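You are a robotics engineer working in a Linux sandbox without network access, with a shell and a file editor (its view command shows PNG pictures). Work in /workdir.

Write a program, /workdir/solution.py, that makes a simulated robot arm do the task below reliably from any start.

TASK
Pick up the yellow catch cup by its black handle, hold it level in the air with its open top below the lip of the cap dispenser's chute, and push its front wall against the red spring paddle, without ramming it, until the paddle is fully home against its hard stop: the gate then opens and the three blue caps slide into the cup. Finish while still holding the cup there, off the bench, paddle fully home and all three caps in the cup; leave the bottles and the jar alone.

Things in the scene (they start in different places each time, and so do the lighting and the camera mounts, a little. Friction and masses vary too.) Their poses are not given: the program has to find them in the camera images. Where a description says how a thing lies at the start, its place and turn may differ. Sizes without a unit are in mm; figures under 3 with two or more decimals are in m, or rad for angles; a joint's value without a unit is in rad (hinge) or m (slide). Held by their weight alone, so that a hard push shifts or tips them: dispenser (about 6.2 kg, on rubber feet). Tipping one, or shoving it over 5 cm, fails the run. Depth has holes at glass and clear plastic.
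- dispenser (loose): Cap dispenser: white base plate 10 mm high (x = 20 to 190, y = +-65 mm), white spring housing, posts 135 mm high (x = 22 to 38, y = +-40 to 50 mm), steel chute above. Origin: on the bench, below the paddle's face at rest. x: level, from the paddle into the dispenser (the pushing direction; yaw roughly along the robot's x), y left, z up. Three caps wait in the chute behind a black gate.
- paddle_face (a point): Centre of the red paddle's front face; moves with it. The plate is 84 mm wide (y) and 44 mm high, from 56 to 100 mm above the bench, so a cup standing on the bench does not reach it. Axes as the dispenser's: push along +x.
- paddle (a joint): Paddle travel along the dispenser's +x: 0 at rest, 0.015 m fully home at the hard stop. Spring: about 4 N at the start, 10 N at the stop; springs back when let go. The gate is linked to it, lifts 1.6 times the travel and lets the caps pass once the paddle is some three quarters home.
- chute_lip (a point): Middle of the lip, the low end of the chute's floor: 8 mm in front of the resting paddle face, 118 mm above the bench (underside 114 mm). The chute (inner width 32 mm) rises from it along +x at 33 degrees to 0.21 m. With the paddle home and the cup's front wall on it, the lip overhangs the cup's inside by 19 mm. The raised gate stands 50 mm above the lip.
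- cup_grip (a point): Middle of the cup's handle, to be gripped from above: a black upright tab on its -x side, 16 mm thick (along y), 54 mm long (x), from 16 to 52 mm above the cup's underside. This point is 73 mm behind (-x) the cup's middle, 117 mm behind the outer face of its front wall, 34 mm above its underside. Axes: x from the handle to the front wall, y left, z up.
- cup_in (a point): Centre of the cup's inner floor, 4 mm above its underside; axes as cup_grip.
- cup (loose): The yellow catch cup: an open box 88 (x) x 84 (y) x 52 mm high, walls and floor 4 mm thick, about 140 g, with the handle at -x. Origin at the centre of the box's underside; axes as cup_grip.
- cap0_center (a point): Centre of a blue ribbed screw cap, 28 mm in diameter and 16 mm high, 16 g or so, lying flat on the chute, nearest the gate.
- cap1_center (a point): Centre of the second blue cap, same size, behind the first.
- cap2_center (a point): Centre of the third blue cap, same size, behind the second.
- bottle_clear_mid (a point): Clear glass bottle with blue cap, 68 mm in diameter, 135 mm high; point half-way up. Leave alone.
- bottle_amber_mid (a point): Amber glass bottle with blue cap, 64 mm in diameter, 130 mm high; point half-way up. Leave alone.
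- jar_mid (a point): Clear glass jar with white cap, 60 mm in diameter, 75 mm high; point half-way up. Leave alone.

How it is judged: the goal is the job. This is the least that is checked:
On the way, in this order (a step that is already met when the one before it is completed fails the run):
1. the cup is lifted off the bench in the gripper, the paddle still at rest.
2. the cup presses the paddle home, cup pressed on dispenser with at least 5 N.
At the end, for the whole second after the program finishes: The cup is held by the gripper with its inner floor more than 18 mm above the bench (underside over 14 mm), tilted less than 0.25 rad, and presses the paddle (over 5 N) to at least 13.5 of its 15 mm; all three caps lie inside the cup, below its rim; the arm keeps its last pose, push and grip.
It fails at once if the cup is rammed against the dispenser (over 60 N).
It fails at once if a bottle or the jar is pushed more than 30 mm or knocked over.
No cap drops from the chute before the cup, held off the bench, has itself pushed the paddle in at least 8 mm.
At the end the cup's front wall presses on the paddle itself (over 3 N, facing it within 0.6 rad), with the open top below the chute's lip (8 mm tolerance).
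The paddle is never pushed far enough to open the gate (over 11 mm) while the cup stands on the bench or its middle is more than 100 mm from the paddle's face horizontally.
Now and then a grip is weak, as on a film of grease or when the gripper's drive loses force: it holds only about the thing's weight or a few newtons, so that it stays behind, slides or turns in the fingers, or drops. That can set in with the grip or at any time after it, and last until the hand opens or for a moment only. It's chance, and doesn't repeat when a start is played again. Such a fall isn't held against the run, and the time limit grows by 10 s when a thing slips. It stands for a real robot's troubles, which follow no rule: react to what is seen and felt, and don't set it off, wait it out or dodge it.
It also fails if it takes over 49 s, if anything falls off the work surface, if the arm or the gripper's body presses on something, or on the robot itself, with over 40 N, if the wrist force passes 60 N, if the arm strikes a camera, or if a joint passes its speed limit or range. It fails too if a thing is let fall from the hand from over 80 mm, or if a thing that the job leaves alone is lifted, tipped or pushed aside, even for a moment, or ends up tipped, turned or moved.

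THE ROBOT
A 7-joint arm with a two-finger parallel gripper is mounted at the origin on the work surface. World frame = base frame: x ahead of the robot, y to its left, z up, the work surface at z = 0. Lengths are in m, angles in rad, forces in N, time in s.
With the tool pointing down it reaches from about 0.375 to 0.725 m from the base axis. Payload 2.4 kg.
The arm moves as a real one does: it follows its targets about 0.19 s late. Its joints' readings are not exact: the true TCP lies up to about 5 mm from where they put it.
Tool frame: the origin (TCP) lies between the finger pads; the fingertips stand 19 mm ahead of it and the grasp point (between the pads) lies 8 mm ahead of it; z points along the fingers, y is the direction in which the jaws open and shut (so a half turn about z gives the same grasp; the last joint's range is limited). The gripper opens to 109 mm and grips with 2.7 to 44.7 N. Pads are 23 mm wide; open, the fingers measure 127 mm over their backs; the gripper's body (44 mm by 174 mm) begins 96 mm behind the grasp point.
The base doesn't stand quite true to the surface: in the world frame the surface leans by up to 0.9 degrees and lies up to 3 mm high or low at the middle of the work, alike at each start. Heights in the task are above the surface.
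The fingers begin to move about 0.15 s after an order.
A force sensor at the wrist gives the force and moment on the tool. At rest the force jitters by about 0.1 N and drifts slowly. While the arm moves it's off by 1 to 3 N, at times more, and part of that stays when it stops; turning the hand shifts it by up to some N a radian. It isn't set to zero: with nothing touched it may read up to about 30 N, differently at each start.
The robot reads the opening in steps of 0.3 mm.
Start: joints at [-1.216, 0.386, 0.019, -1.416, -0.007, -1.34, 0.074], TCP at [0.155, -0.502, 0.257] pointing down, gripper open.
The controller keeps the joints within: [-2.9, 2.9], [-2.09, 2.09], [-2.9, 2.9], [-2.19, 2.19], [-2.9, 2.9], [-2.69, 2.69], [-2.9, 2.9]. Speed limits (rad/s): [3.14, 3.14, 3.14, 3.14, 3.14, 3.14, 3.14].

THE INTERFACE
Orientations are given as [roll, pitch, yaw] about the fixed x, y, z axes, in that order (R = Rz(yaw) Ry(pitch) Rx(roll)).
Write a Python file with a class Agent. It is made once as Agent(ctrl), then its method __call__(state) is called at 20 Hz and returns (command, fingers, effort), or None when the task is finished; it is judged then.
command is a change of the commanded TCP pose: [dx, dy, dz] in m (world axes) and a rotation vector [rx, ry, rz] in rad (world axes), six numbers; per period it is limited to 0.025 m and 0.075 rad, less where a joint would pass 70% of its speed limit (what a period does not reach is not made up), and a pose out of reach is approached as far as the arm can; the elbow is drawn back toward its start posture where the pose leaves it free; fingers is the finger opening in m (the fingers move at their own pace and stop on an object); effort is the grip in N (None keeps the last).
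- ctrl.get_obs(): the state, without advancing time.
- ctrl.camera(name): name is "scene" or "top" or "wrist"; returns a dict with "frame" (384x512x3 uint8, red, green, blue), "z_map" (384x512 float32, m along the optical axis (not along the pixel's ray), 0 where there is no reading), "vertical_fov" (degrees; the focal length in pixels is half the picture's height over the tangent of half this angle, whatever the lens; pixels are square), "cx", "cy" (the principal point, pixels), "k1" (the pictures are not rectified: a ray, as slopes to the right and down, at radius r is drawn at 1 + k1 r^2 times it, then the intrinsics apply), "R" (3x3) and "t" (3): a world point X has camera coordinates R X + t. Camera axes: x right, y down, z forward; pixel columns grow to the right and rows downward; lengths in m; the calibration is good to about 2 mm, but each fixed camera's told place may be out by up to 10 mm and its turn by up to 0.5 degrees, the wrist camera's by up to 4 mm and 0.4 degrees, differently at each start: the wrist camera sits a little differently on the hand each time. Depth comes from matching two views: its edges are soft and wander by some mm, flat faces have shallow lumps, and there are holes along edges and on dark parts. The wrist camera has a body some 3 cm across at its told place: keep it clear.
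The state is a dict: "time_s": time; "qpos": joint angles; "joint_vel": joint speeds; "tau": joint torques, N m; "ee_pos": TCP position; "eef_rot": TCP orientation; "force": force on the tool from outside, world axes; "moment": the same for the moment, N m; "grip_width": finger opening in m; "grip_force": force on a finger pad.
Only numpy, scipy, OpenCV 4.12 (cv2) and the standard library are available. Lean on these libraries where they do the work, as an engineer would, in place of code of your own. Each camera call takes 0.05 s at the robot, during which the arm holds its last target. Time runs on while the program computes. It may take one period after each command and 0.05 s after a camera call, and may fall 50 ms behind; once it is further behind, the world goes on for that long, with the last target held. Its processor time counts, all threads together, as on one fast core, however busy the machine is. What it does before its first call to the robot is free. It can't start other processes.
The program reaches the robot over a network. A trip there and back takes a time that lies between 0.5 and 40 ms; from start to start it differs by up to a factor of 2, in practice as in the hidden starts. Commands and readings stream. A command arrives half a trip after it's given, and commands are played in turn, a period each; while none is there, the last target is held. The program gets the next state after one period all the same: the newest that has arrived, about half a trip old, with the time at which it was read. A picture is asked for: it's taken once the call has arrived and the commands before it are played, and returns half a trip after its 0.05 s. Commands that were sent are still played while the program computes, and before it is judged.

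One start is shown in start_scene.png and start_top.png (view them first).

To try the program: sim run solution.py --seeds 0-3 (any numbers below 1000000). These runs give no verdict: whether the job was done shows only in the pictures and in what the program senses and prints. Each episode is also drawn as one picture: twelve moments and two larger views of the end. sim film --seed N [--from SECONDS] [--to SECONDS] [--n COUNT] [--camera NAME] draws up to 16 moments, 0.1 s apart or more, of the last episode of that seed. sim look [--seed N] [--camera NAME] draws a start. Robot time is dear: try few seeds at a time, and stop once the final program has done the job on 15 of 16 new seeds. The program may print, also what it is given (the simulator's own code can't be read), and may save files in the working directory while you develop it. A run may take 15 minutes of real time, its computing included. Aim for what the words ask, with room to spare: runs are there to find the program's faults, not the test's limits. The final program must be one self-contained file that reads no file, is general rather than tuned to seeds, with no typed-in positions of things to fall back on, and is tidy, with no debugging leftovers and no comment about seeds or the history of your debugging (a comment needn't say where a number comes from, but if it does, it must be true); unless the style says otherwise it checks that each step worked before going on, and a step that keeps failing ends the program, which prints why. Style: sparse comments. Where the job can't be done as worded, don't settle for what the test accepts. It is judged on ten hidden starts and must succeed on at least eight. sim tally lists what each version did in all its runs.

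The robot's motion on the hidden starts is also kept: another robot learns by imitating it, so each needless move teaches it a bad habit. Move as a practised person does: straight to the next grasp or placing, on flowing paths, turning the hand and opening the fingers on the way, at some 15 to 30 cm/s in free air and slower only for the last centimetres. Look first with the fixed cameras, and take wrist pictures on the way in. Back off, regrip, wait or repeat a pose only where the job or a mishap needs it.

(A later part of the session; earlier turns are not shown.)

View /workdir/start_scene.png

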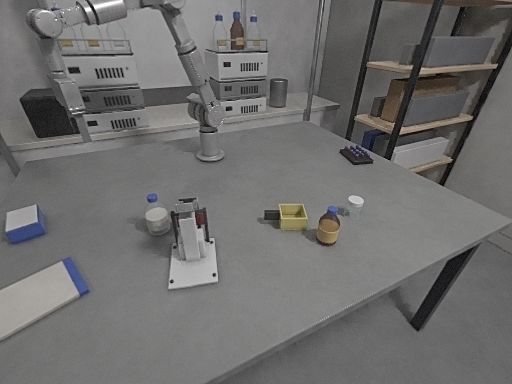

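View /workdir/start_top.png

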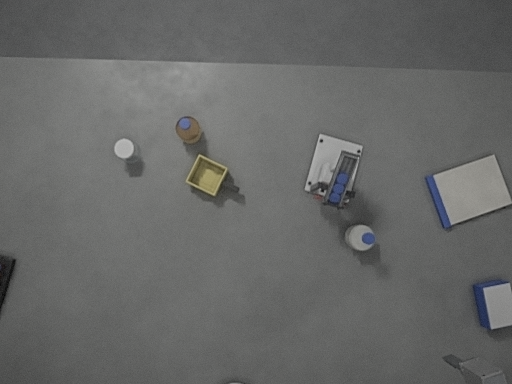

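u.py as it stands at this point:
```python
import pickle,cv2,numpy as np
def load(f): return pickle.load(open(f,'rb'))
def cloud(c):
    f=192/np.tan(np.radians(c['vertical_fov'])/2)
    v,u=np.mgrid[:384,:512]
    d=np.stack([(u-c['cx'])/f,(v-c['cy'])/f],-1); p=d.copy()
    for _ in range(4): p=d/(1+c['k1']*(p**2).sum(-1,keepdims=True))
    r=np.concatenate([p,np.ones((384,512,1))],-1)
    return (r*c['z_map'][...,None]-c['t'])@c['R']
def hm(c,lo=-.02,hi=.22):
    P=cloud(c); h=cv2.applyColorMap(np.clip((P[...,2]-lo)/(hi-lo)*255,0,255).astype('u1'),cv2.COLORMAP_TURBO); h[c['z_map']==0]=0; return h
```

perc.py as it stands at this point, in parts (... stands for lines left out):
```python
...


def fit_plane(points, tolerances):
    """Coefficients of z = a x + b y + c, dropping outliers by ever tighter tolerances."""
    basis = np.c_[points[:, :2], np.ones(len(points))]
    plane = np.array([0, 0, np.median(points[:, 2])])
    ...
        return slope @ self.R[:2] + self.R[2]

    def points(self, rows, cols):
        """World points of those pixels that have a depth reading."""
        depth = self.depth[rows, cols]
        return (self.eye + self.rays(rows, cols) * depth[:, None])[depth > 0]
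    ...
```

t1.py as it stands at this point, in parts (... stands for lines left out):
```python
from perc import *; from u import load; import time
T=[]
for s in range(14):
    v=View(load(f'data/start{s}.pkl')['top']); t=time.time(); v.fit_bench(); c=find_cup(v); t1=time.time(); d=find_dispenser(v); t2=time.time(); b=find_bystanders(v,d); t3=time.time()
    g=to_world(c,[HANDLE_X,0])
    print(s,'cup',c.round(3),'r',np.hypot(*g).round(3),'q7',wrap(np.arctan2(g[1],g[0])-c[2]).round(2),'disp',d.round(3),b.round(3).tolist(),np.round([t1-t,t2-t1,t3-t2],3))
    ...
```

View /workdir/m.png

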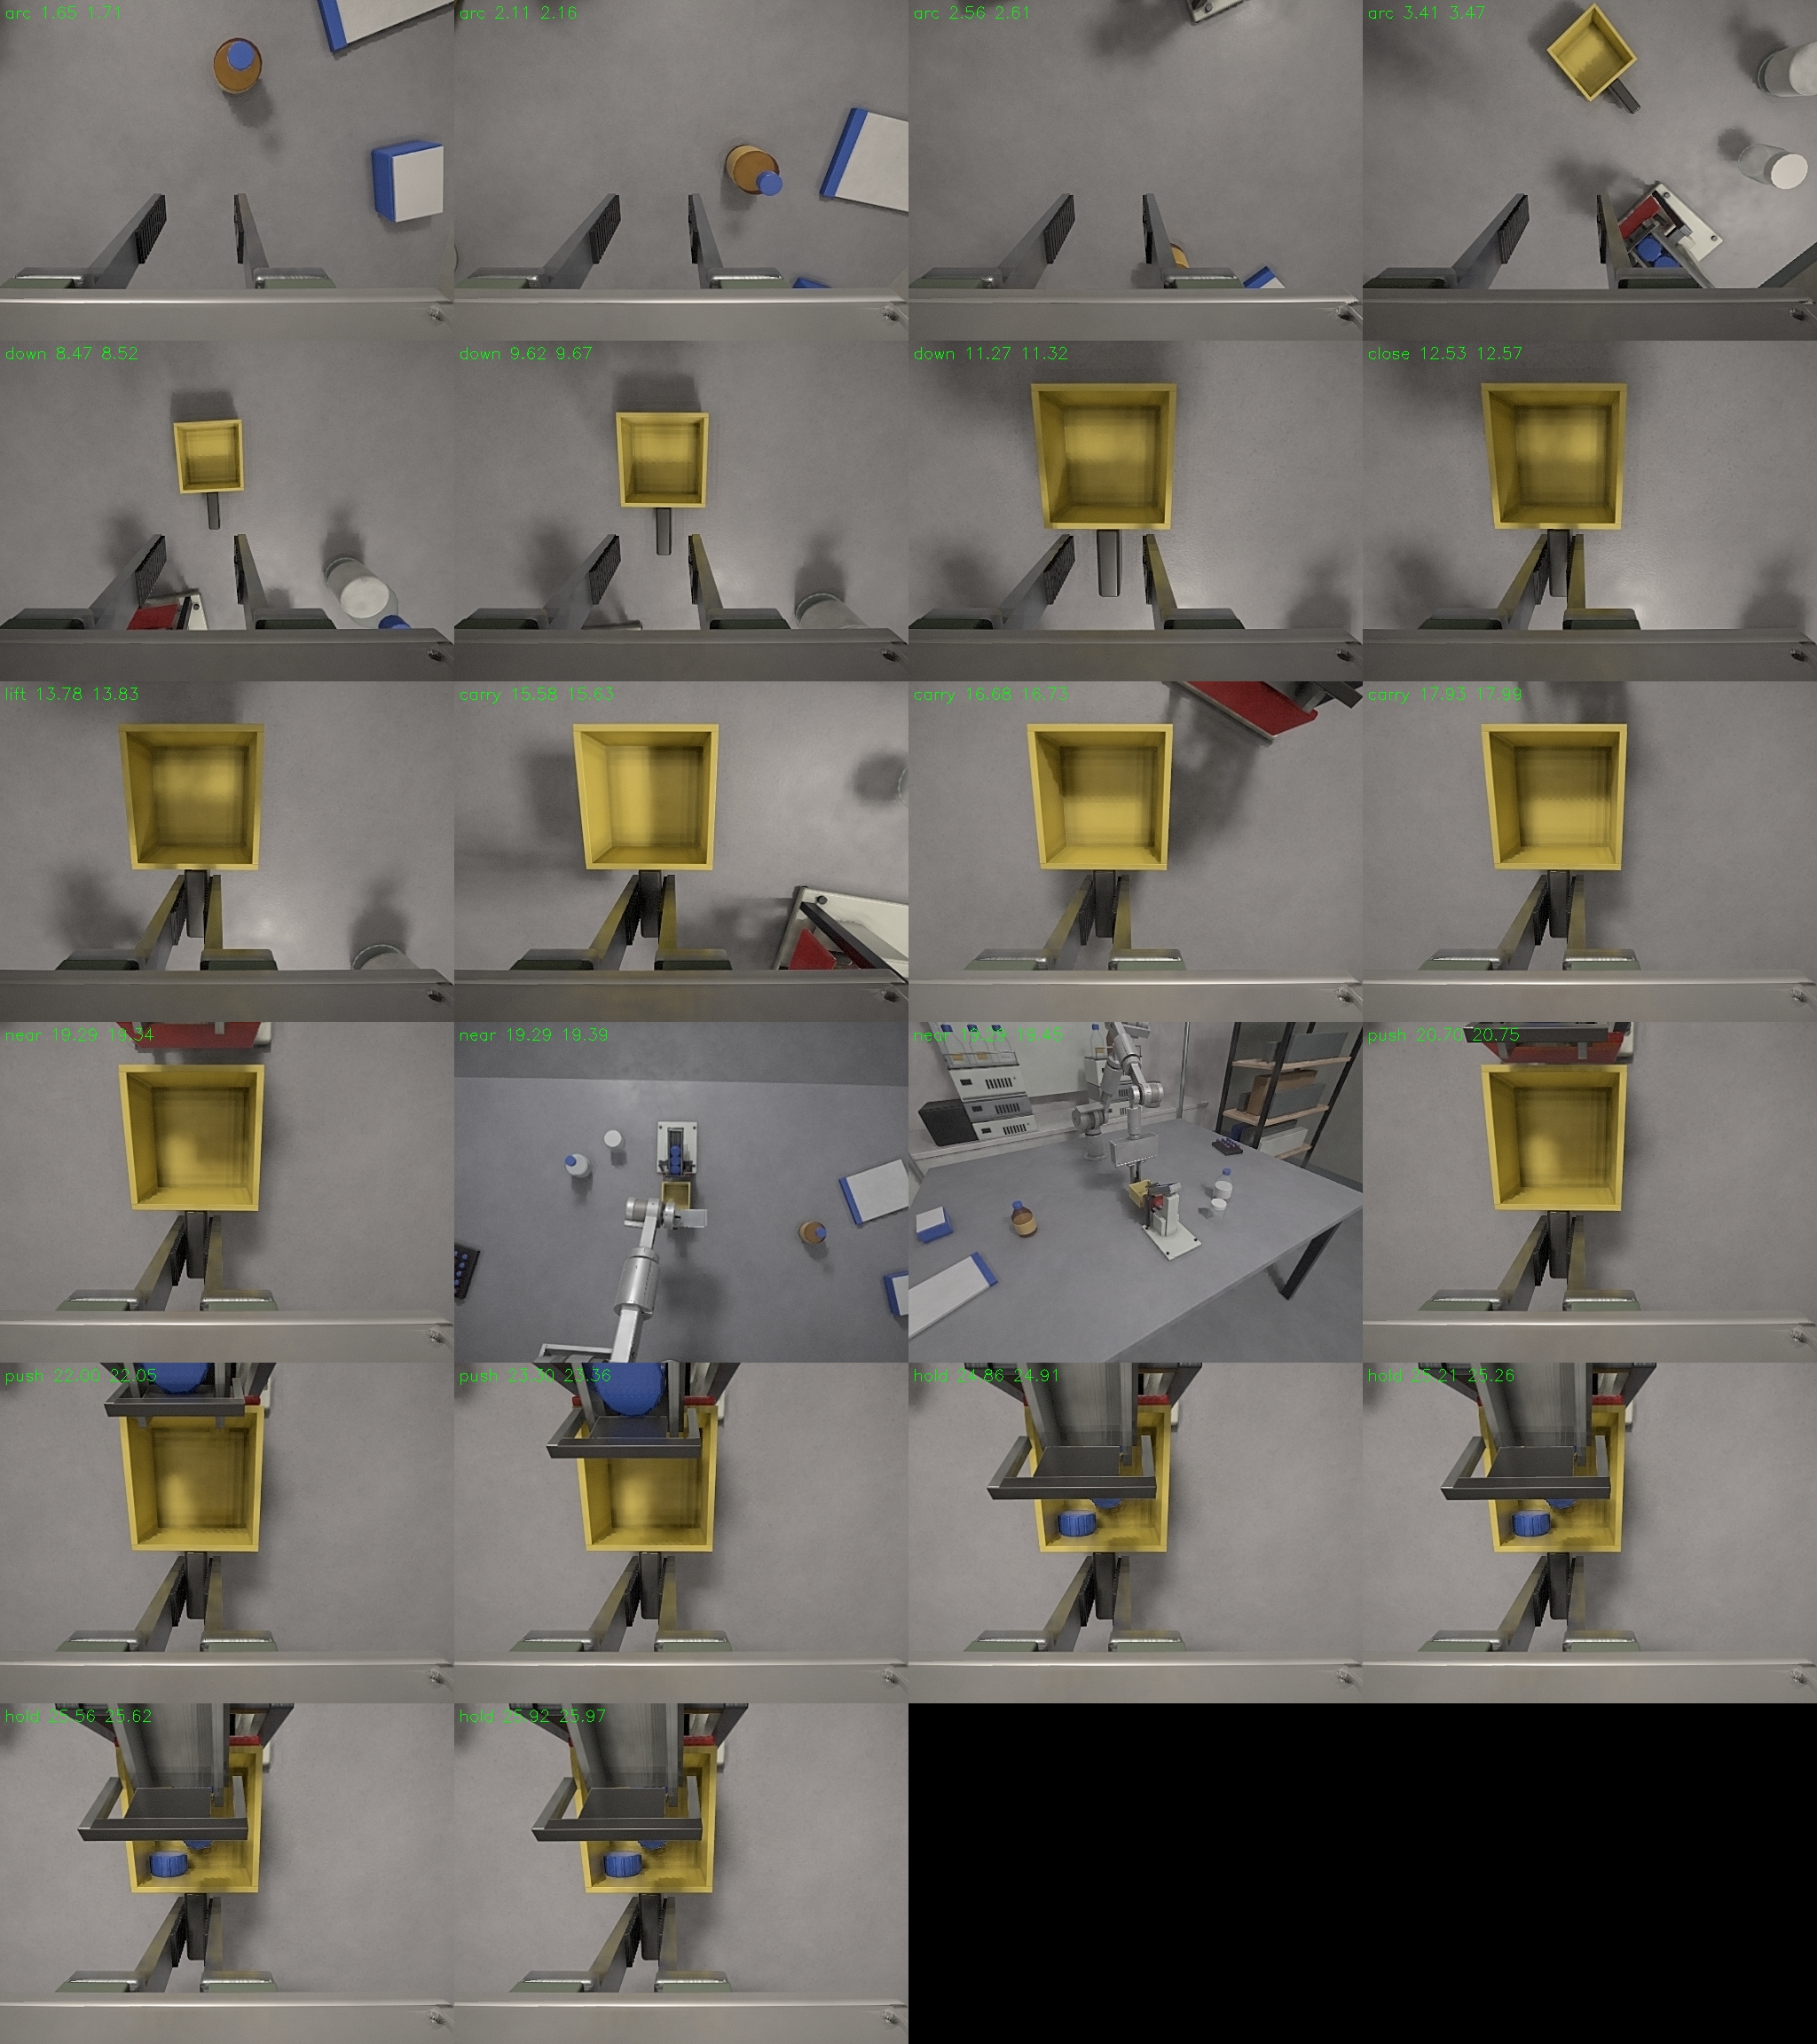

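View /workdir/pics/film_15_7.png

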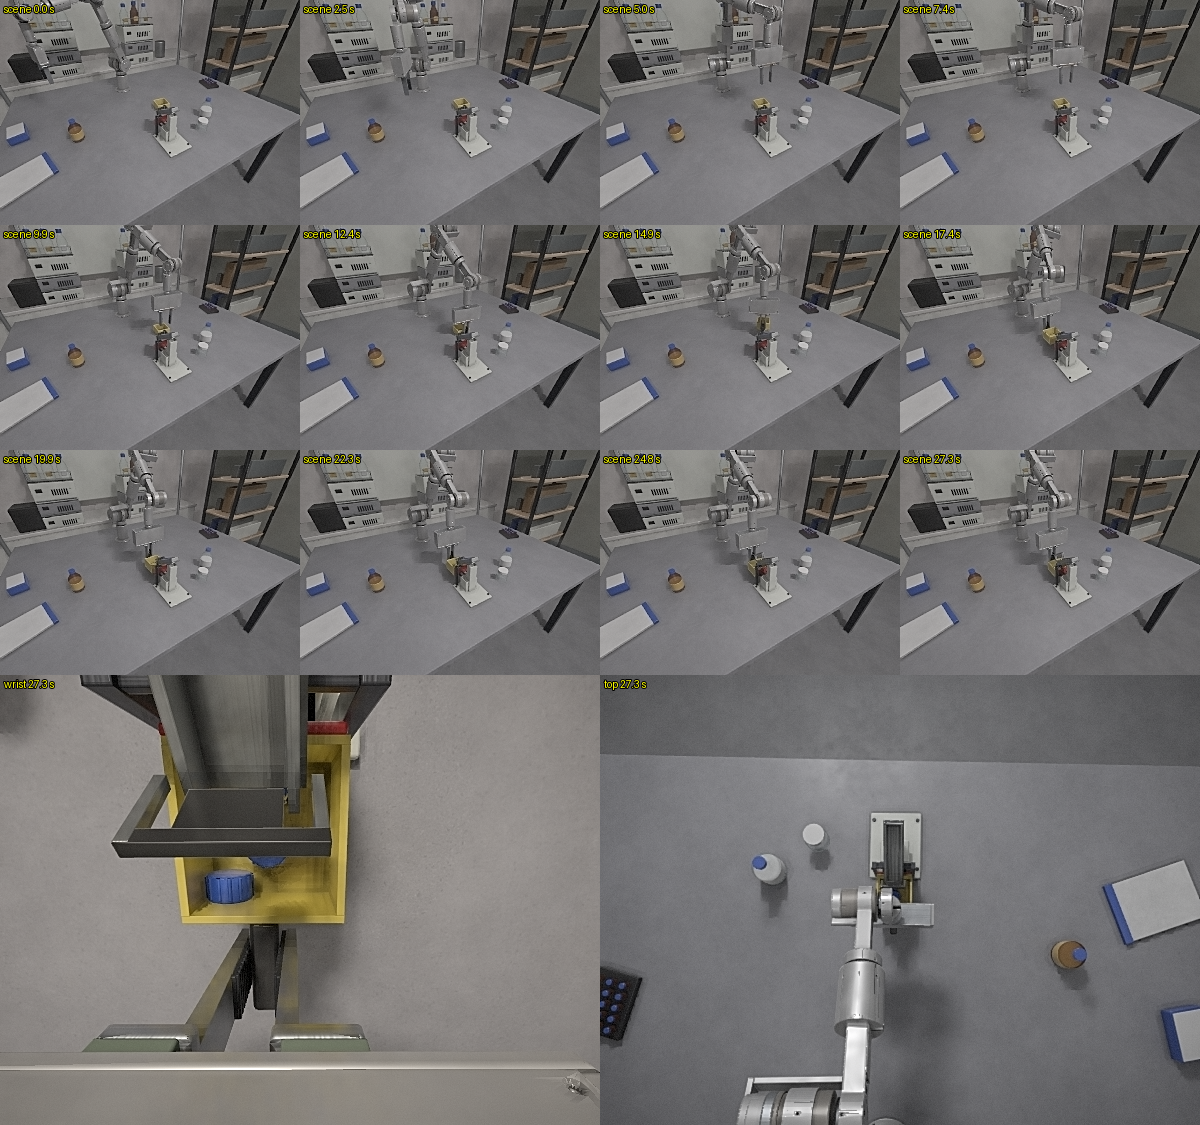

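```bash
cd /workdir; cat > solution.py <<'E'
"""Picks up the catch cup by its handle and presses the dispenser's paddle with it until the caps are in.

Things have poses (x, y, yaw); the hand points down and has a pose (x, y, z, yaw). The hand's yaw is
kept unwrapped, so that it turns the way the last joint allows.
"""
from collections import deque

import cv2
import numpy as np
from scipy import interpolate, ndimage, optimize
from scipy.spatial.transform import Rotation

cv2.setNumThreads(1)

PERIOD = 0.05
UP = np.array([0.0, 0.0, 1.0, 0.0])

CUP_HALF = np.array([0.044, 0.042])
CUP_HEIGHT = 0.052
HANDLE_X = -0.073
HANDLE_THICKNESS = 0.016
PLATE = np.array([[0.020, -0.065], [0.190, -0.065], [0.190, 0.065], [0.020, 0.065]])
PLATE_HEIGHT = 0.010
CHUTE_MIDDLE_X = 0.065
LIP_X, LIP_HEIGHT, CHUTE_SLOPE = -0.008, 0.118, np.tan(np.radians(33))
PADDLE_WIDTH, PADDLE_BOTTOM, PADDLE_TRAVEL = 0.084, 0.056, 0.015

GRIP_X = HANDLE_X + 0.003
GRIP_HEIGHT = 0.042
BODY_ABOVE_TCP = 0.088
OPENING = 0.052
FIRM, LIGHT = 44.0, 10.0
CARRY_HEIGHT = 0.051
OVER_THE_BOTTLES = 0.17
LEAD_IN_GAP = 0.020
PUSH_FORCE = 17.0
MIN_RADIUS, MAX_RADIUS = 0.385, 0.72
SPEED, TURN_RADIUS = 0.28, 0.21
MAX_SLIDE, MAX_TILT = 0.006, 0.08
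ATTEMPTS = 5

# Bodies that move with the hand, as upright discs: x ahead, y left, underside above the TCP, radius.
HAND = np.array([[0, y, -0.019, 0.014] for y in (-0.03, 0.03)]
                + [[0, y, BODY_ABOVE_TCP, 0.026] for y in np.linspace(-0.066, 0.066, 5)]
                + [[0.078, -0.017, 0.135, 0.03]])
HELD_CUP = np.array([[x - GRIP_X, y, -GRIP_HEIGHT, 0.016] for x in (-0.032, 0, 0.032) for y in (-0.03, 0, 0.03)
                     if x or y] + [[-0.02, 0, -0.026, 0.012]])


class Failure(Exception):
    """The job can't be finished."""


class Mishap(Exception):
    """A step went wrong and is worth another attempt."""


class Slip(Mishap):
    """The cup is no longer properly in the hand."""


# ---------------------------------------------------------------- geometry

def wrap(angle):
    return (angle + np.pi) % (2 * np.pi) - np.pi


def heading(yaw):
    return np.stack([np.cos(yaw), np.sin(yaw)], -1)


def turn(yaw):
    return np.array([[np.cos(yaw), -np.sin(yaw)], [np.sin(yaw), np.cos(yaw)]])


def to_world(pose, xy):
    return np.asarray(xy) @ turn(pose[-1]).T + pose[:2]


def to_local(pose, xy):
    return (np.asarray(xy) - pose[:2]) @ turn(pose[-1])


def level(plane, xy):
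    return np.asarray(xy)[..., :2] @ plane[:2] + plane[2]


def fit_plane(points, tolerances):
    """Coefficients of z = a x + b y + c, dropping outliers by ever tighter tolerances."""
    basis = np.c_[points[:, :2], np.ones(len(points))]
    plane = np.array([0, 0, np.median(points[:, 2])])
    for tolerance in tolerances:
        keep = np.abs(basis @ plane - points[:, 2]) < tolerance
        if keep.sum() >= 10:
            plane = np.linalg.lstsq(basis[keep], points[keep, 2], rcond=None)[0]
    return plane


# ---------------------------------------------------------------- seeing

class View:
    """One picture with its geometry; heights are above the bench as this picture shows it."""

    def __init__(self, shot):
        self.rgb, self.depth = shot["frame"], shot["z_map"]
        self.R, self.t = np.asarray(shot["R"]), np.asarray(shot["t"])
        self.eye = -self.R.T @ self.t
        self.focal = self.depth.shape[0] / 2 / np.tan(np.radians(shot["vertical_fov"]) / 2)
        self.centre = np.array([shot["cx"], shot["cy"]])
        self.k1 = shot["k1"]
        self.hsv = cv2.cvtColor(cv2.GaussianBlur(self.rgb, (3, 3), 0), cv2.COLOR_RGB2HSV)
        rows, cols = np.mgrid[2:self.depth.shape[0]:6, 2:self.depth.shape[1]:6].reshape(2, -1)
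        low = self.points(rows, cols)
        low = low[np.abs(low[:, 2]) < 0.035]
        self.bench = fit_plane(low, (0.02, 0.008, 0.004)) if len(low) > 100 else np.zeros(3)

    def slopes(self, rows, cols):
        slope = drawn = (np.stack([cols, rows], -1) - self.centre) / self.focal
        for _ in range(2):
            slope = drawn / (1 + self.k1 * (slope ** 2).sum(-1, keepdims=True))
        return slope

    def rays(self, rows, cols):
        return self.slopes(rows, cols) @ self.R[:2] + self.R[2]

    def points(self, rows, cols):
        """World points of those pixels that have a depth reading."""
        depth = self.depth[rows, cols]
        return (self.eye + self.rays(rows, cols) * depth[:, None])[depth > 0]

    def height(self, points):
        return points[..., 2] - level(self.bench, points)

    def on_level(self, rows, cols, height):
        """Where the pixels' rays reach this height."""
        rays = self.rays(rows, cols)
        fall = rays[:, 2] - rays[:, :2] @ self.bench[:2]
        return self.eye[:2] + rays[:, :2] * ((height - self.height(self.eye)) / fall)[:, None]

    def project(self, xy, height):
        """(column, row) at which places at this height are drawn."""
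        cam = np.concatenate([xy, (level(self.bench, xy) + height)[..., None]], -1) @ self.R.T + self.t
        slope = cam[..., :2] / cam[..., 2:]
        return slope * (1 + self.k1 * (slope ** 2).sum(-1, keepdims=True)) * self.focal + self.centre

    def pixels(self, xy, height):
        """Rows and columns of those places that are in the picture."""
        cols, rows = np.round(self.project(xy, height)).astype(int).T
        inside = (rows >= 0) & (rows < self.depth.shape[0]) & (cols >= 0) & (cols < self.depth.shape[1])
        return rows[inside], cols[inside]

    def colour(self, low, high):
        return cv2.inRange(self.hsv, low, high) > 0

    def yellow(self):
        return self.colour((14, 48, 35), (40, 255, 255))

    def blue(self):
        return self.colour((100, 60, 30), (130, 255, 255))

    def red(self):
        return self.colour((0, 100, 30), (7, 255, 255)) | self.colour((170, 100, 30), (180, 255, 255))


def blobs(mask, min_area):
    """Rows and columns of each connected part of the mask, largest first."""
    _, labels, stats, _ = cv2.connectedComponentsWithStats(mask.astype(np.uint8))
    areas = stats[1:, cv2.CC_STAT_AREA]
    return (np.nonzero(labels == i + 1) for i in np.argsort(-areas) if areas[i] >= min_area)


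def raised_parts(view, low, high, min_area):
    """Point clouds of the connected parts that lie between two heights."""
    read = view.depth[::2, ::2] > 0
    rows, cols = np.nonzero(read)
    height = view.height(view.points(2 * rows, 2 * cols))
    read[rows, cols] = (height > low) & (height < high)
    return [view.points(2 * rows, 2 * cols) for rows, cols in blobs(read, min_area)]


def yellow_outlines(view):
    """Rows and columns of the outlines of the large yellow things, less the bites that nearer things take."""
    yellow = view.yellow().astype(np.uint8)
    # The metal fingers mirror the cup in thin streaks.
    size = max(3, int(0.010 * view.focal / view.eye[2]) | 1)
    solid = cv2.morphologyEx(yellow & (view.depth > 0), cv2.MORPH_CLOSE, np.ones((3, 3), np.uint8))
    solid = cv2.morphologyEx(solid, cv2.MORPH_OPEN, np.ones((size, size), np.uint8))
    parts = cv2.findContours(solid, cv2.RETR_EXTERNAL, cv2.CHAIN_APPROX_SIMPLE)[0]
    for part in sorted(parts, key=cv2.contourArea, reverse=True)[:3]:
        if cv2.contourArea(part) < 200:
            break
        near = cv2.dilate(cv2.fillPoly(np.zeros_like(yellow), [part], 1), np.ones((7, 7), np.uint8)) & yellow
        outline = max(cv2.findContours(near, cv2.RETR_EXTERNAL, cv2.CHAIN_APPROX_NONE)[0], key=len)
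        hull = cv2.convexHull(outline)
        outline = outline[::1 + len(outline) // 160, 0]
        outline = outline[[cv2.pointPolygonTest(hull, point, True) < 4 for point in outline.tolist()]]
        yield outline[:, 1], outline[:, 0]


def find_cup(view):
    """Pose of the cup standing on the bench, or None."""
    shrink = 1 - CUP_HEIGHT / view.height(view.eye)

    def gaps(guess, outline):
        pose, swell = guess[:3], guess[3]
        foot = to_local(pose, view.eye[:2]) * (1 - shrink)
        high = np.maximum(CUP_HALF, foot + CUP_HALF * shrink)
        low = np.minimum(-CUP_HALF, foot - CUP_HALF * shrink)
        local = to_local(pose, outline)
        return np.r_[np.maximum(local - high, low - local).max(1) - swell, swell]

    def refine(guess, outline):
        return optimize.least_squares(gaps, guess, args=(outline,), loss="cauchy", f_scale=0.002,
                                      x_scale=[1, 1, 20, 1], ftol=1e-3, max_nfev=15).x

    for rows, cols in yellow_outlines(view):
        outline = view.on_level(rows, cols, CUP_HEIGHT)
        (x, y), size, angle = cv2.minAreaRect(outline.astype(np.float32))
        if min(size) < 0.06 or max(size) > 0.15:
            continue
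        guess = refine([x, y, np.radians(angle), 0], outline)
        turns = [guess + [0, 0, k * np.pi / 2, 0] for k in range(4)]
        scores = [handle_score(view, option[:3]) for option in turns]
        guess = refine(turns[np.argmax(scores)], outline)
        if (max(scores) > 0.25 and np.median(np.abs(gaps(guess, outline))) < 0.003 and abs(guess[3]) < 0.006
                and is_hollow(view, guess[:3])):
            return np.r_[guess[:2], wrap(guess[2])]
    return None


def handle_score(view, pose):
    """How raised and how dark the place is where this pose puts the handle, from 0 to 1."""
    grid = np.mgrid[-0.018:0.023:0.004, -0.004:0.005:0.004].reshape(2, -1).T + [HANDLE_X, 0]
    rows, cols = view.pixels(to_world(pose, grid), CUP_HEIGHT)
    dark = view.hsv[rows, cols, 2] < 0.7 * np.median(view.hsv[::8, ::8, 2])
    raised = 0.6 * dark
    raised[view.depth[rows, cols] > 0] = np.abs(view.height(view.points(rows, cols)) - CUP_HEIGHT) < 0.022
    return (raised * (0.6 + 0.4 * dark)).sum() / len(grid)


def is_hollow(view, pose):
    grid = np.mgrid[-0.03:0.031:0.006, -0.03:0.031:0.006].reshape(2, -1).T
    inside = view.points(*view.pixels(to_world(pose, grid), CUP_HEIGHT))
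    return (view.height(inside) < 0.035).sum() > 0.15 * len(grid)


def find_dispenser(view):
    """Pose of the dispenser, or None: roughly from the sloping chute, then from the base plate."""
    for part in raised_parts(view, 0.142, 0.25, 60):
        middle = part.mean(0)
        spread, axes = np.linalg.eigh(np.cov(part[:, :2].T))
        slope = np.polyfit(part[:, :2] @ axes[:, 1], part[:, 2], 1)[0]
        if 0.022 < np.sqrt(spread[1]) < 0.06 and np.sqrt(spread[0]) < 0.022 and 0.2 < abs(slope) < 0.9:
            axis = axes[:, 1] * np.sign(slope)
            pose, contrast = fit_plate(view, np.r_[middle[:2] - CHUTE_MIDDLE_X * axis, np.arctan2(*axis[::-1])])
            if contrast > 0.07:
                return pose
    return None


def fit_plate(view, pose):
    """The nearby pose at which the white plate's outline has most contrast, and that contrast."""
    grey = cv2.cvtColor(view.rgb, cv2.COLOR_RGB2GRAY).astype(np.float32)
    light = cv2.GaussianBlur(np.log(grey + 10), (0, 0), 0.7)
    along = np.linspace(0.05, 0.95, 20)[:, None]
    edge = np.concatenate([a + along * (b - a) for a, b in zip(PLATE, np.roll(PLATE, -1, 0))])
    outward = np.repeat([[0, -1], [1, 0], [0, 1], [-1, 0]], len(along), 0)
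    uncovered = (outward[:, 0] > -1) | (np.abs(edge[:, 1]) > 0.05)
    pairs = np.stack([edge - 0.002 * outward, edge + 0.002 * outward])[:, uncovered] @ [1, 1j]
    for count, step in ((4, 0.003), (2, 0.0015), (2, 0.0006)):
        grid = np.mgrid[-count:count + 1, -count:count + 1, -count:count + 1].reshape(3, -1).T
        poses = pose + grid * [step, step, 8 * step]
        poses[:, :2] -= CHUTE_MIDDLE_X * (heading(poses[:, 2]) - heading(pose[2]))
        placed = (poses[:, :2] @ [1, 1j])[:, None, None] + np.exp(1j * poses[:, 2, None, None]) * pairs
        drawn = view.project(np.stack([placed.real, placed.imag], -1), PLATE_HEIGHT)
        values = ndimage.map_coordinates(light, [drawn[..., 1], drawn[..., 0]], order=1, mode="nearest")
        contrast = np.clip(values[:, 0] - values[:, 1], -0.1, 0.3).mean(1)
        pose = poses[np.argmax(contrast)]
    return pose, contrast.max()


def find_bystanders(view, dispenser):
    """(x, y, height) of the bottles and the jar, from their caps."""
    found = []
    for part in raised_parts(view, 0.064, 0.17, 8):
        local = to_local(dispenser, part[:, :2])
        part = part[(np.abs(local[:, 0] - 0.08) > 0.115) | (np.abs(local[:, 1]) > 0.07)]
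        if len(part) >= 8:
            top = np.percentile(view.height(part), 70)
            found.append(np.r_[part[view.height(part) > top - 0.015, :2].mean(0), top])
    return np.reshape(found, (-1, 3))


def find_paddle(view, dispenser):
    """Pose of the dispenser from the lower edge of its resting paddle, or None if that isn't seen whole."""
    red = to_local(dispenser, view.on_level(*np.nonzero(view.red()), PADDLE_BOTTOM))
    red = red[(np.abs(red[:, 0]) < 0.03) & (np.abs(red[:, 1]) < 0.065)]
    strip = np.floor(red[:, 1] / 0.002)
    edge = np.array([red[strip == k][np.argmin(red[strip == k, 0])] for k in np.unique(strip)])
    if len(edge) < 30:
        return None
    dx, dy, x, y = cv2.fitLine(edge.astype(np.float32), cv2.DIST_L1, 0, 1e-5, 1e-3)[:, 0]
    line = np.array([x, y, -np.arctan(dx / dy)])
    red = to_local(line, red)
    across = red[np.abs(red[:, 0]) < 0.0015, 1]
    if len(across) < 50 or abs(np.ptp(across) - PADDLE_WIDTH) > 0.006 or abs(line[2]) > 0.12:
        return None
    middle = to_world(line, [0, (across.min() + across.max()) / 2])
    return np.r_[to_world(dispenser, middle), dispenser[2] + line[2]]


def caps_in_chute(view, dispenser):
    along, across = np.mgrid[0.004:0.11:0.003, -0.008:0.009:0.004].reshape(2, -1)
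    places = to_world(dispenser, np.c_[LIP_X + along, across])
    return view.blue()[view.pixels(places, LIP_HEIGHT + CHUTE_SLOPE * along + 0.012)].sum() > 12


def caps_by_height(view):
    """Whether any blue shows in the cup, and whether any shows on the bench beside it."""
    points = view.points(*np.nonzero(view.blue()))
    height = view.height(points[np.linalg.norm(points[:, :2] - view.eye[:2], axis=1) < 0.12])
    return (np.abs(height - CARRY_HEIGHT - CUP_HEIGHT / 2) < CUP_HEIGHT / 2).sum() > 40, (height < 0.03).sum() > 100


class Hold:
    """How the cup sat in the hand when the fingers closed on it."""

    def __init__(self, view, cup, hand):
        self.offset = np.r_[to_local(cup, hand[:2]), hand[2] - level(view.bench, cup), wrap(hand[3] - cup[2])]
        axes = Rotation.from_euler("xyz", [view.bench[1], -view.bench[0], 0]) * Rotation.from_euler("z", cup[2])
        handle = to_world(cup, [GRIP_X, 0])
        self.camera_axes = view.R @ axes.as_matrix()
        self.eye = axes.inv().apply(view.eye - np.r_[handle, level(view.bench, handle) + CUP_HEIGHT])
        self.rest = np.zeros(5)
        self.rest = self.fit(view)
        if self.rest is None:
            raise Mishap("the cup's rim can't be made out in the hand")

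    def fit(self, view):
        """The rim's shift (x, y, z) at the handle, its pitch and its yaw, or None if it isn't found."""
        outline = next(yellow_outlines(view), None)
        if outline is None or len(outline[0]) < 30:
            return None
        rays = view.slopes(*outline) @ self.camera_axes[:2] + self.camera_axes[2]

        def gaps(move):
            axes = Rotation.from_rotvec([0, move[3], move[4]]).as_matrix()
            eye, turned = (self.eye - move[:3]) @ axes, rays @ axes
            local = eye[:2] - turned[:, :2] * eye[2] / turned[:, 2:] + [GRIP_X, 0]
            return np.r_[(np.abs(local) - CUP_HALF).max(1), (move - self.rest) * [0.1, 0.3, 0.1, 0.01, 0.02]]

        fit = optimize.least_squares(gaps, self.rest, loss="cauchy", f_scale=0.001, x_scale=[1, 1, 1, 10, 10],
                                     ftol=1e-3, max_nfev=15)
        return fit.x if np.median(np.abs(fit.fun)) < 0.0015 else None

    def check(self, view):
        move = self.fit(view)
        if move is None:
            raise Slip("the cup is not where it was in the hand")
        slide, tilt = np.linalg.norm((move - self.rest)[:3]), np.linalg.norm((move - self.rest)[3:])
        if slide > MAX_SLIDE or tilt > MAX_TILT:
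            raise Slip(f"the cup slid {1000 * slide:.0f} mm and turned {tilt:.2f} rad in the fingers")


# ---------------------------------------------------------------- planning

def block(pose, x, half_x, half_y, top, radius=0.0):
    """An upright obstacle with a rounded-rectangle footprint."""
    return [*to_world(pose, [x, 0]), pose[2], half_x, half_y, radius, top]


def clearance(path, bodies, obstacles):
    """Least distance from the bodies to the obstacles at each hand pose; negative where they overlap."""
    centres = (path[:, :2] @ [1, 1j])[:, None] + np.exp(1j * path[:, 3:]) * (bodies[:, :2] @ [1, 1j])
    local = (centres[..., None] - obstacles[:, :2] @ [1, 1j]) * np.exp(-1j * obstacles[:, 2])
    dx, dy = np.abs(local.real) - obstacles[:, 3], np.abs(local.imag) - obstacles[:, 4]
    side = np.hypot(np.maximum(dx, 0), np.maximum(dy, 0)) + np.minimum(np.maximum(dx, dy), 0)
    side -= obstacles[:, 5] + bodies[:, 3:]
    over = (path[:, 2:3] + bodies[:, 2])[..., None] - obstacles[:, 6]
    return np.maximum(side, over).min((1, 2))


def spline_basis(controls, samples):
    knots = np.r_[0, 0, 0, np.linspace(0, 1, controls - 2), 1, 1, 1]
    return interpolate.BSpline.design_matrix(np.linspace(0, 1, samples), knots, 3).toarray()


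def plan(lead, tail, bodies, obstacles, margin, axes):
    """A short, smooth path that starts and ends as the given control points do, and its least clearance.

    Three control points between them are moved along the given axes to keep the margin where there is room.
    """
    straight = np.linspace(lead[-1], tail[0], 5)[1:-1]
    count = len(lead) + len(straight) + len(tail)
    basis, scale = spline_basis(count, 36), np.array([1, 1, 1, 0.1])

    def controls(shift):
        free = straight.copy()
        free[:, axes] += shift.reshape(len(free), -1) / scale[axes]
        return np.vstack([lead, free, tail])

    def costs(shift):
        points = controls(shift)
        path = basis @ points
        radius = np.hypot(path[:, 0], path[:, 1])
        near = np.maximum(margin - clearance(path, bodies, obstacles), 0)
        return np.r_[(np.diff(points, axis=0) * scale).ravel(), 0.4 * (np.diff(points, 2, axis=0) * scale).ravel(),
                     2 * near * (1 + near / margin), 4 * (radius - np.clip(radius, MIN_RADIUS, MAX_RADIUS))]

    best = None
    for inward in (0.0, 0.1, -0.1):
        shift = np.zeros_like(straight)
        shift[:, :2] = -inward * heading(np.arctan2(straight[:, 1], straight[:, 0]))
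        fit = optimize.least_squares(costs, shift[:, axes].ravel(), x_scale=0.05, ftol=5e-3, max_nfev=14)
        path = spline_basis(count, 160) @ controls(fit.x)
        room = clearance(path, bodies, obstacles)
        if best is None or room.min() > best[1]:
            best = path, room.min()
        if room.min() > min(0.5 * margin, room[0] - 0.003, room[-1] - 0.003):
            break
    return best


def timed(path, top_speed=SPEED, end_speed=0.0):
    """The path's poses, one per period, with gentle starts, bends and stops."""
    steps = np.diff(path, axis=0) * [1, 1, 1, TURN_RADIUS]
    lengths = np.maximum(np.linalg.norm(steps, axis=1), 1e-9)
    bend = np.linalg.norm(np.diff(steps / lengths[:, None], axis=0), axis=1) / lengths[1:]
    speed = np.r_[0, np.minimum(top_speed, np.sqrt(0.9 / (bend + 1e-6))), end_speed]
    for i, length in enumerate(lengths):
        speed[i + 1] = min(speed[i + 1], np.sqrt(speed[i] ** 2 + 2 * 0.6 * length))
    for i, length in reversed(list(enumerate(lengths))):
        speed[i] = min(speed[i], np.sqrt(speed[i + 1] ** 2 + 2 * 0.25 * length))
    times = np.r_[0, np.cumsum(2 * lengths / (speed[1:] + speed[:-1]))]
    ticks = np.linspace(0, times[-1], int(np.ceil(times[-1] / PERIOD)) + 1)[1:]
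    return interpolate.interp1d(times, path, axis=0)(ticks)


def steered(poses, end):
    """The remaining poses, eased over to a new end well before they get there."""
    share = np.clip(np.arange(1, len(poses) + 1) / max(0.6 * len(poses), 1), 0, 1)
    return poses + (share ** 2 * (3 - 2 * share))[:, None] * (end - poses[-1])


# ---------------------------------------------------------------- acting

class Agent:
    def __init__(self, ctrl):
        self.ctrl = ctrl
        self.state = None
        self.fingers, self.effort = OPENING, FIRM
        self.target = self.recent = None
        self.bench = self.cup = self.dispenser = self.bystanders = self.seen_from_above = self.hold = None
        self.weak_periods = 0
        self.job = self.run()

    def __call__(self, state):
        self.state = state
        return next(self.job, None)

    def run(self):
        self.target = np.r_[self.state["ee_pos"], self.state["eef_rot"][2]]
        self.recent = deque([self.target], maxlen=9)
        try:
            self.survey()
            for attempt in range(ATTEMPTS):
                try:
                    if attempt:
                        yield from self.let_go()
                        yield from self.find_cup_again()
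                    yield from self.reach()
                    yield from self.grasp()
                    yield from self.carry()
                    yield from self.dispense()
                    return
                except Mishap as mishap:
                    print(f"{self.state['time_s']:.1f} s: {mishap}")
            yield from self.let_go()
            raise Failure(f"{ATTEMPTS} attempts went wrong")
        except Failure as failure:
            print(f"stopped: {failure}")

    # -- motion

    @property
    def hand(self):
        return np.r_[self.state["ee_pos"], self.target[3] + wrap(self.state["eef_rot"][2] - self.target[3])]

    def command(self, target, in_contact=False):
        change = target - self.target
        self.target = np.array(target)
        self.recent.append(self.target)
        if not in_contact:
            # The controller drops what it can't do at a joint's limit, so ask for that again.
            slack = np.array([0.005, 0.005, 0.005, 0.012])
            expected = np.clip(self.hand, np.min(self.recent, 0) - slack, np.max(self.recent, 0) + slack)
            change = change + np.clip(0.3 * (expected - self.hand), -2 * slack, 2 * slack)
        return np.r_[change[:3], 0, 0, change[3]], self.fingers, self.effort

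    def wait(self, seconds):
        for _ in range(round(seconds / PERIOD)):
            yield self.command(self.target)

    def move_straight(self, end, speed=SPEED):
        for pose in timed(np.linspace(self.target, end, 40), speed):
            yield self.command(pose)

    def look(self, camera):
        return View(self.ctrl.camera(camera))

    # -- the scene

    def survey(self):
        for camera in ("top", "top", "scene"):
            view = self.look(camera)
            self.cup, self.dispenser = find_cup(view), find_dispenser(view)
            if self.cup is not None and self.dispenser is not None:
                self.bench, self.bystanders = view.bench, find_bystanders(view, self.dispenser)
                self.seen_from_above = self.cup, self.dispenser.copy()
                return
        raise Failure(f"the {'cup' if self.cup is None else 'dispenser'} was not found")

    def sight_cup(self):
        """Locates the cup with the wrist camera. The first sighting also shows the fixed camera's error."""
        view = self.look("wrist")
        cup = find_cup(view)
        if cup is None:
            return None
        if self.seen_from_above[0] is self.cup:
            self.dispenser[:2] += cup[:2] - self.cup[:2]
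            self.bystanders[:, :2] += cup[:2] - self.cup[:2]
        self.cup, self.bench = cup, view.bench
        return view

    def obstacles(self, with_cup=False):
        blocks = [block(self.dispenser, 0.105, 0.085, 0.065, 0.012), block(self.dispenser, 0.02, 0.02, 0.05, 0.15),
                  block(self.dispenser, 0.02, 0.04, 0.025, 0.0), block(self.dispenser, 0.085, 0.075, 0.035, 0.23)]
        for x, y, top in self.bystanders:
            blocks += [[x, y, 0, 0, 0, 0.035, min(top, 0.115)], [x, y, 0, 0, 0, 0.018, top]]
        if with_cup:
            blocks += [block(self.cup, 0, *CUP_HALF, CUP_HEIGHT),
                       block(self.cup, HANDLE_X, 0.027, HANDLE_THICKNESS / 2, CUP_HEIGHT)]
        blocks = np.array(blocks)
        blocks[:, 6] += level(self.bench, blocks)
        return blocks

    def grasp_pose(self, near_yaw=None):
        """The camera is put on the cup's side of the hand, where it can watch the cup and the paddle."""
        xy = to_world(self.cup, [GRIP_X, 0])
        if near_yaw is None:
            near_yaw = np.arctan2(xy[1], xy[0]) + 0.15
        pose = np.r_[xy, level(self.bench, xy) + GRIP_HEIGHT, near_yaw + wrap(self.cup[2] - near_yaw)]
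        # Beside a bottle, grip a little higher so that the gripper's body stays above its cap.
        if clearance(pose[None], HAND[2:], self.obstacles())[0] < 0.008:
            pose[2] += 0.011
        return pose

    def paddle_pose(self, gap):
        """The hand's pose that puts the cup's front wall this far before the resting paddle."""
        xy = to_world(self.dispenser, self.hold.offset[:2] - [CUP_HALF[0] + gap, 0])
        z = level(self.bench, to_world(self.dispenser, [-CUP_HALF[0], 0])) + self.hold.offset[2] + CARRY_HEIGHT
        return np.r_[xy, z, self.dispenser[2] + self.hold.offset[3]]

    def gap(self, pose):
        return -to_local(self.paddle_pose(0), pose[:2])[0]

    def at_paddle(self):
        x, y = to_local(self.paddle_pose(0), self.target[:2])
        return x > -0.03 and abs(y) < 0.1 and abs(self.target[3] - self.dispenser[2]) < 0.6

    # -- steps

    def reach(self):
        goal = self.grasp_pose()
        low = self.target[2] < goal[2] + 0.08
        if low and abs(wrap(goal[3] - self.target[3])) < 1:
            goal = self.grasp_pose(self.target[3])
            if clearance(np.linspace(self.target, goal, 20), HAND[:2], self.obstacles(True)).min() > -0.004:
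                yield from self.move_straight(goal, 0.12)
                return
        lead = [self.target] + [self.target + rise * UP for rise in (0.04, 0.08) if low]
        tail = [goal + rise * UP for rise in (0.13, 0.06, 0)]
        path, room = plan(lead, tail, HAND, self.obstacles(), 0.05, [0, 1, 2])
        if room < -0.003:
            raise Failure("there is no room for the hand at the cup's handle")
        poses, sightings = timed(path), 0
        while len(poses):
            yield self.command(poses[0])
            poses = poses[1:]
            to_go = np.linalg.norm((goal - self.target) * [1, 1, 1, 0.1])
            if not sightings and to_go < 0.12 and len(poses) % 2 and self.sight_cup():
                sightings += 1
                goal = self.grasp_pose(goal[3])
                poses = steered(poses, goal)
            if not sightings and to_go < 0.05:
                raise Mishap("the wrist camera doesn't show the cup")
        for _ in range(30):
            if abs(self.hand[3] - goal[3]) < 0.05:
                break
            yield self.command(goal)

    def grasp(self):
        self.fingers, self.effort = 0.0, FIRM
        for _ in range(24):
            yield self.command(self.target)
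            if self.state["grip_force"] > 1 and self.state["grip_width"] < HANDLE_THICKNESS + 0.002:
                break
        if abs(self.state["grip_width"] - HANDLE_THICKNESS) > 0.004:
            raise Mishap(f"the fingers closed to {1000 * self.state['grip_width']:.0f} mm, not on the handle")
        view = self.sight_cup()
        if view is None:
            raise Mishap("the wrist camera doesn't show the cup in the fingers")
        self.hold, self.weak_periods = Hold(view, self.cup, self.hand), 0

    def feel_cup(self):
        if self.state["grip_width"] < HANDLE_THICKNESS - 0.005:
            raise Slip("the cup fell from the fingers")
        self.weak_periods = self.weak_periods + 1 if self.state["grip_force"] < 0.4 * FIRM else 0
        if self.weak_periods > 8:
            raise Slip("the grip has lost its force")

    def carry(self):
        if self.at_paddle():
            # Lying under the paddle, the cup has to come out before it can go up.
            back = (0.03 - self.gap(self.target)) * heading(self.dispenser[2])
            yield from self.move_straight(self.target + np.r_[-back, 0.002, 0], 0.1)
        bodies, obstacles = np.vstack([HAND[2:], HELD_CUP]), self.obstacles()
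        start, lifted = self.target, self.target + CARRY_HEIGHT * UP
        tail = [self.paddle_pose(LEAD_IN_GAP + more) for more in (0.035, 0.015, 0)]
        if self.at_paddle():
            tail = np.linspace(lifted, tail[-1], 4)[1:]
        path, room = plan([start, lifted], tail, bodies, obstacles, 0.035, [0, 1, 3])
        needed = min(0.01, clearance(start[None], bodies, obstacles)[0] - 0.003)
        if room < needed:
            lead = [start + share * OVER_THE_BOTTLES * UP for share in (0, 0.8, 1)]
            over = [tail[0] + (OVER_THE_BOTTLES - CARRY_HEIGHT) * UP, tail[0], *tail]
            path, room = plan(lead, over, bodies, obstacles, 0.035, [0, 1, 3])
        if room < min(needed, 0):
            raise Failure("there is no clear way to the dispenser")
        poses = timed(path, end_speed=0.045)
        for tick, pose in enumerate(poses):
            yield self.command(pose)
            self.feel_cup()
            if tick % 20 == 12 and tick < len(poses) - 6:
                self.hold.check(self.look("wrist"))

    def dispense(self):
        for _ in range(3):
            try:
                unloaded = yield from self.press()
                yield from self.collect(unloaded)
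                return
            except Slip:
                raise
            except Mishap as mishap:
                print(f"{self.state['time_s']:.1f} s: {mishap}")
            yield from self.move_straight(self.paddle_pose(0.03), 0.08)
            yield from self.wait(0.25)
        raise Failure("three pushes did not empty the chute")

    def push_step(self, unloaded):
        """Advances the more slowly the nearer the push is to its force, and keeps the cup in line."""
        self.feel_cup()
        load = self.state["force"] - unloaded
        if np.linalg.norm(load) > 32:
            raise Mishap("the cup met too much resistance")
        advance = PERIOD * np.clip(0.002 * (PUSH_FORCE - self.push_force(unloaded)), 0, 0.035)
        gap = self.gap(self.target)
        if gap < -PADDLE_TRAVEL - 0.03:
            raise Mishap("the cup went on without meeting the hard stop")
        align = np.clip(self.paddle_pose(gap) - self.target, -np.array([1, 1, 1, 5]) * 1e-3, np.array([1, 1, 1, 5]) * 1e-3)
        return self.command(self.target + align + np.r_[advance * heading(self.dispenser[2]), 0, 0], in_contact=True)

    def push_force(self, unloaded):
        return (unloaded - self.state["force"])[:2] @ heading(self.dispenser[2])

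    def press(self):
        """Pushes the paddle home; returns what the force sensor read before the touch."""
        free, aimed = deque([self.state["force"]], maxlen=7), False
        for tick in range(160):
            if self.gap(self.hand) > 0.008:
                free.append(self.state["force"])
            unloaded = np.median(free, 0)
            if self.push_force(unloaded) > PUSH_FORCE - 2:
                travel = -self.gap(self.hand)
                if travel < PADDLE_TRAVEL - 0.006:
                    raise Mishap(f"the cup was stopped {1000 * travel:.0f} mm past the paddle's rest")
                return unloaded
            yield self.push_step(unloaded)
            if not aimed and self.gap(self.hand) < 0.032:
                view, aimed = self.look("wrist"), True
                self.hold.check(view)
                paddle = find_paddle(view, self.dispenser)
                self.bench = view.bench
                if paddle is not None:
                    self.dispenser = paddle
            elif tick % 6 == 0 and self.gap(self.hand) < 0.008:
                self.hold.check(self.look("wrist"))
        raise Mishap("the push did not build up")

    def collect(self, unloaded):
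        """Holds the paddle home until the chute is empty and the last cap has landed."""
        empty = False
        for _ in range(10):
            for _ in range(4):
                yield self.push_step(unloaded)
            view = self.look("wrist")
            self.hold.check(view)
            if empty and not caps_in_chute(view, self.dispenser) and self.push_force(unloaded) > PUSH_FORCE - 2:
                in_cup, on_bench = caps_by_height(view)
                if on_bench:
                    raise Failure("a cap missed the cup and lies on the bench")
                print(f"{self.state['time_s']:.1f} s: paddle home at {self.push_force(unloaded):.0f} N, chute empty, "
                      + ("caps seen in the cup" if in_cup else "the caps are hidden under the gate"))
                return
            empty = not (caps_in_chute(view, self.dispenser)
                         or caps_in_chute(self.look("top"), self.seen_from_above[1]))
        raise Mishap("a cap stays in the chute")

    # -- after a mishap

    def let_go(self):
        """Stands the cup on the bench if it is still between the fingers, and opens the hand."""
        if self.hold is not None:
            held = self.state["grip_width"] > HANDLE_THICKNESS - 0.005
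            if self.at_paddle() and held:
                yield from self.move_straight(self.paddle_pose(0.04), 0.12)
            down = self.target.copy()
            down[2] = level(self.bench, to_world(self.target, [-GRIP_X, 0])) + self.hold.offset[2] + 0.001
            for pose in timed(np.linspace(self.target, down, 40), 0.12):
                if self.state["grip_width"] < HANDLE_THICKNESS - 0.005:
                    break
                if pose[2] < down[2] + 0.02:
                    self.effort = LIGHT
                yield self.command(pose)
            yield from self.wait(0.1)
        self.hold, self.fingers = None, OPENING
        for _ in range(20):
            if self.state["grip_width"] > OPENING - 0.004:
                break
            yield self.command(self.target)

    def find_cup_again(self):
        for height in (0.0, 0.15, 0.26):
            if height > self.target[2]:
                yield from self.move_straight(self.target + (height - self.target[2]) * UP)
            if self.sight_cup():
                return
        for camera in ("top", "scene"):
            cup = find_cup(self.look(camera))
            if cup is not None:
                self.cup = cup
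                return
        raise Failure("the cup is not to be seen standing on the bench")
E
cat > t2.py <<'E'
from solution import *; import solution as S; from u import load; import time
np.set_printoptions(linewidth=200,suppress=True,precision=4)
for s in range(14):
    D=load(f'data/start{s}.pkl'); v=View(D['top']); c=find_cup(v); d=find_dispenser(v); v2=View(D['scene']); c2=find_cup(v2); d2=find_dispenser(v2)
    print(s,c,d,len(find_bystanders(v,d)),caps_in_chute(v,d),c2 if c2 is None else c2-c,d2 if d2 is None else d2-d)
log,pics=load('data/exp7.pkl'); H=None; d=np.array([.647,-.0025,.0147])
for tag,n,c,st,st2 in pics:
    t=time.time(); v=View(c)
    if n!='wrist': print(n,caps_in_chute(v,np.array([0.643,-.004,.0147]))); continue
    cup=find_cup(v); t1=time.time()
    if tag=='close': H=Hold(v,cup,np.r_[st['ee_pos'],st['eef_rot'][2]]); print(H.offset,H.rest)
    t2=time.time(); m=H.fit(v) if H else None; t3=time.time()
    print(tag,round(st['time_s'],1),cup,v.bench,None if m is None else m-H.rest,find_paddle(v,d),caps_in_chute(v,d),caps_by_height(v),np.round([t1-t,t3-t2,time.time()-t3],3))
E
OMP_NUM_THREADS=1 python3 t2.py
```

```text
0 [ 0.6126  0.297  -0.2233] [ 0.604  -0.207  -0.0868] 3 True None [ 0.0189 -0.0052  0.0028]
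1 [0.5528 0.0821 0.4545] [ 0.6198 -0.0535 -0.2507] 3 True None [ 0.0379 -0.0224 -0.0014]
2 [0.5959 0.2563 0.3818] [ 0.6295 -0.1008 -0.3652] 3 True None [ 0.0091 -0.005   0.0067]
3 [0.5757 0.1512 1.8341] [ 0.6482 -0.1544  0.3242] 3 True [0.0009 0.0074 0.0201] [0.0035 0.0058 0.0081]
4 [0.5567 0.1705 1.7551] [ 0.6403 -0.1735 -0.6424] 3 True [-0.0033 -0.0031  0.0367] [ 0.0252 -0.0168  0.013 ]
5 [0.5319 0.1579 1.1557] [ 0.6449  0.0047 -0.3087] 3 True None [ 0.0273 -0.013   0.0158]
6 [ 0.669   0.1613 -1.5965] [ 0.572  -0.0883 -0.0949] 3 True None [0.0369 0.0007 0.0006]
7 [0.4397 0.1211 3.0376] [ 0.6432 -0.0036  0.0099] 3 True None [ 0.0229  0.0074 -0.0136]
8 [0.3927 0.3414 1.5393] [0.623  0.0073 0.0549] 3 True None [ 0.0336  0.0058 -0.0107]
9 [ 0.4916  0.1465 -0.8879] [ 0.5967 -0.1362  0.197 ] 3 True None [0.0118 0.0028 0.0121]
10 [0.5823 0.3181 1.613 ] [ 0.6314 -0.2378 -0.4189] 3 True None [ 0.0319 -0.0062  0.0034]
11 [ 0.4292  0.2208 -1.2102] [ 0.4978 -0.174  -0.6018] 3 True None [ 0.0272 -0.0218  0.0041]
12 [ 0.4418  0.1952 -0.2763] [ 0.5727 -0.1392 -0.1437] 3 True None [ 0.0277 -0.0097 -0.0041]
13 [ 0.6615  0.2513 -0.11  ] [ 0.6469 -0.1192  0.1364] 3 True None [ 0.0202 -0.0003 -0.0125]
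top True
arc 1.6 None [-0.0111  0.0056  0.0095] None None False (np.False_, np.False_) [0.004 0.    0.004]
arc 2.1 None [-0.0092  0.0032  0.0087] None None False (np.False_, np.False_) [0.005 0.    0.003]
arc 2.6 None [-0.0059  0.0023  0.0078] None None False (np.False_, np.False_) [0.005 0.    0.003]
arc 3.4 [0.4425 0.1223 3.0298] [-0.0002  0.0054  0.0065] None None True (np.False_, np.False_) [0.02  0.    0.003]
down 8.5 [0.4438 0.1226 3.0345] [0.0011 0.0096 0.0062] None None False (np.False_, np.False_) [0.014 0.    0.005]
down 9.6 [0.4437 0.1228 3.0347] [0.0011 0.0102 0.0062] None None False (np.False_, np.False_) [0.014 0.    0.003]
down 11.3 [0.4435 0.123  3.0359] [-0.0001  0.01    0.0068] None None False (np.False_, np.False_) [0.015 0.    0.003]
[-0.0699 -0.0021  0.042   0.0011] [ 0.0003 -0.0005  0.0036  0.007   0.0006]
close 12.5 [0.4436 0.1208 3.0342] [-0.0001  0.0102  0.0068] [ 0.     -0.      0.0001  0.0009  0.0001] None False (np.False_, np.False_) [0.016 0.003 0.003]
lift 13.8 None [0.0012 0.0105 0.006 ] [ 0.0001  0.0002  0.0004  0.0171 -0.0015] None False (np.False_, np.False_) [0.018 0.006 0.003]
carry 15.6 None [-0.0018  0.0062  0.0077] [-0.0001  0.0003  0.0009  0.0099 -0.0026] None False (np.False_, np.False_) [0.018 0.004 0.003]
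carry 16.7 None [-0.0077  0.008   0.0102] [-0.0004 -0.0002  0.0004 -0.0031 -0.002 ] [ 0.646  -0.0009  0.0279] False (np.False_, np.False_) [0.014 0.005 0.006]
carry 17.9 None [-0.0086  0.0095  0.0106] [-0.0002  0.      0.0004 -0.0027 -0.0034] None False (np.False_, np.False_) [0.013 0.005 0.003]
near 19.3 None [-0.0084  0.0091  0.0107] [-0.0001 -0.0001  0.0006  0.0023 -0.0017] [0.6473 0.0022 0.0189] False (np.False_, np.False_) [0.015 0.005 0.006]
top True
scene False
push 20.7 None [-0.0081  0.0086  0.0106] [-0.0005 -0.     -0.0003 -0.0049 -0.003 ] [0.6473 0.0016 0.0166] False (np.False_, np.False_) [0.015 0.004 0.004]
push 22.0 None [-0.0085  0.0085  0.0109] [-0.0003  0.0001  0.0001 -0.0013 -0.0044] None True (np.False_, np.False_) [0.014 0.004 0.003]
push 23.3 None [-0.0083  0.0083  0.0109] [-0.0002  0.0003  0.0009  0.0181 -0.0043] None True (np.False_, np.False_) [0.017 0.004 0.004]
hold 24.9 None [-0.008   0.0081  0.0107] [-0.0002  0.0002  0.0028  0.0496  0.    ] None False (np.True_, np.False_) [0.014 0.006 0.003]
hold 25.2 None [-0.0082  0.0082  0.0108] [-0.0002  0.0002  0.0027  0.0457  0.0003] None False (np.True_, np.False_) [0.014 0.006 0.003]
hold 25.6 None [-0.0084  0.0082  0.0109] [-0.0003  0.0002  0.0028  0.047   0.    ] None False (np.True_, np.False_) [0.013 0.004 0.002]
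hold 25.9 None [-0.0081  0.0082  0.0108] [-0.0004  0.0001  0.0028  0.0447  0.0019] None False (np.True_, np.False_) [0.011 0.005 0.003]
```

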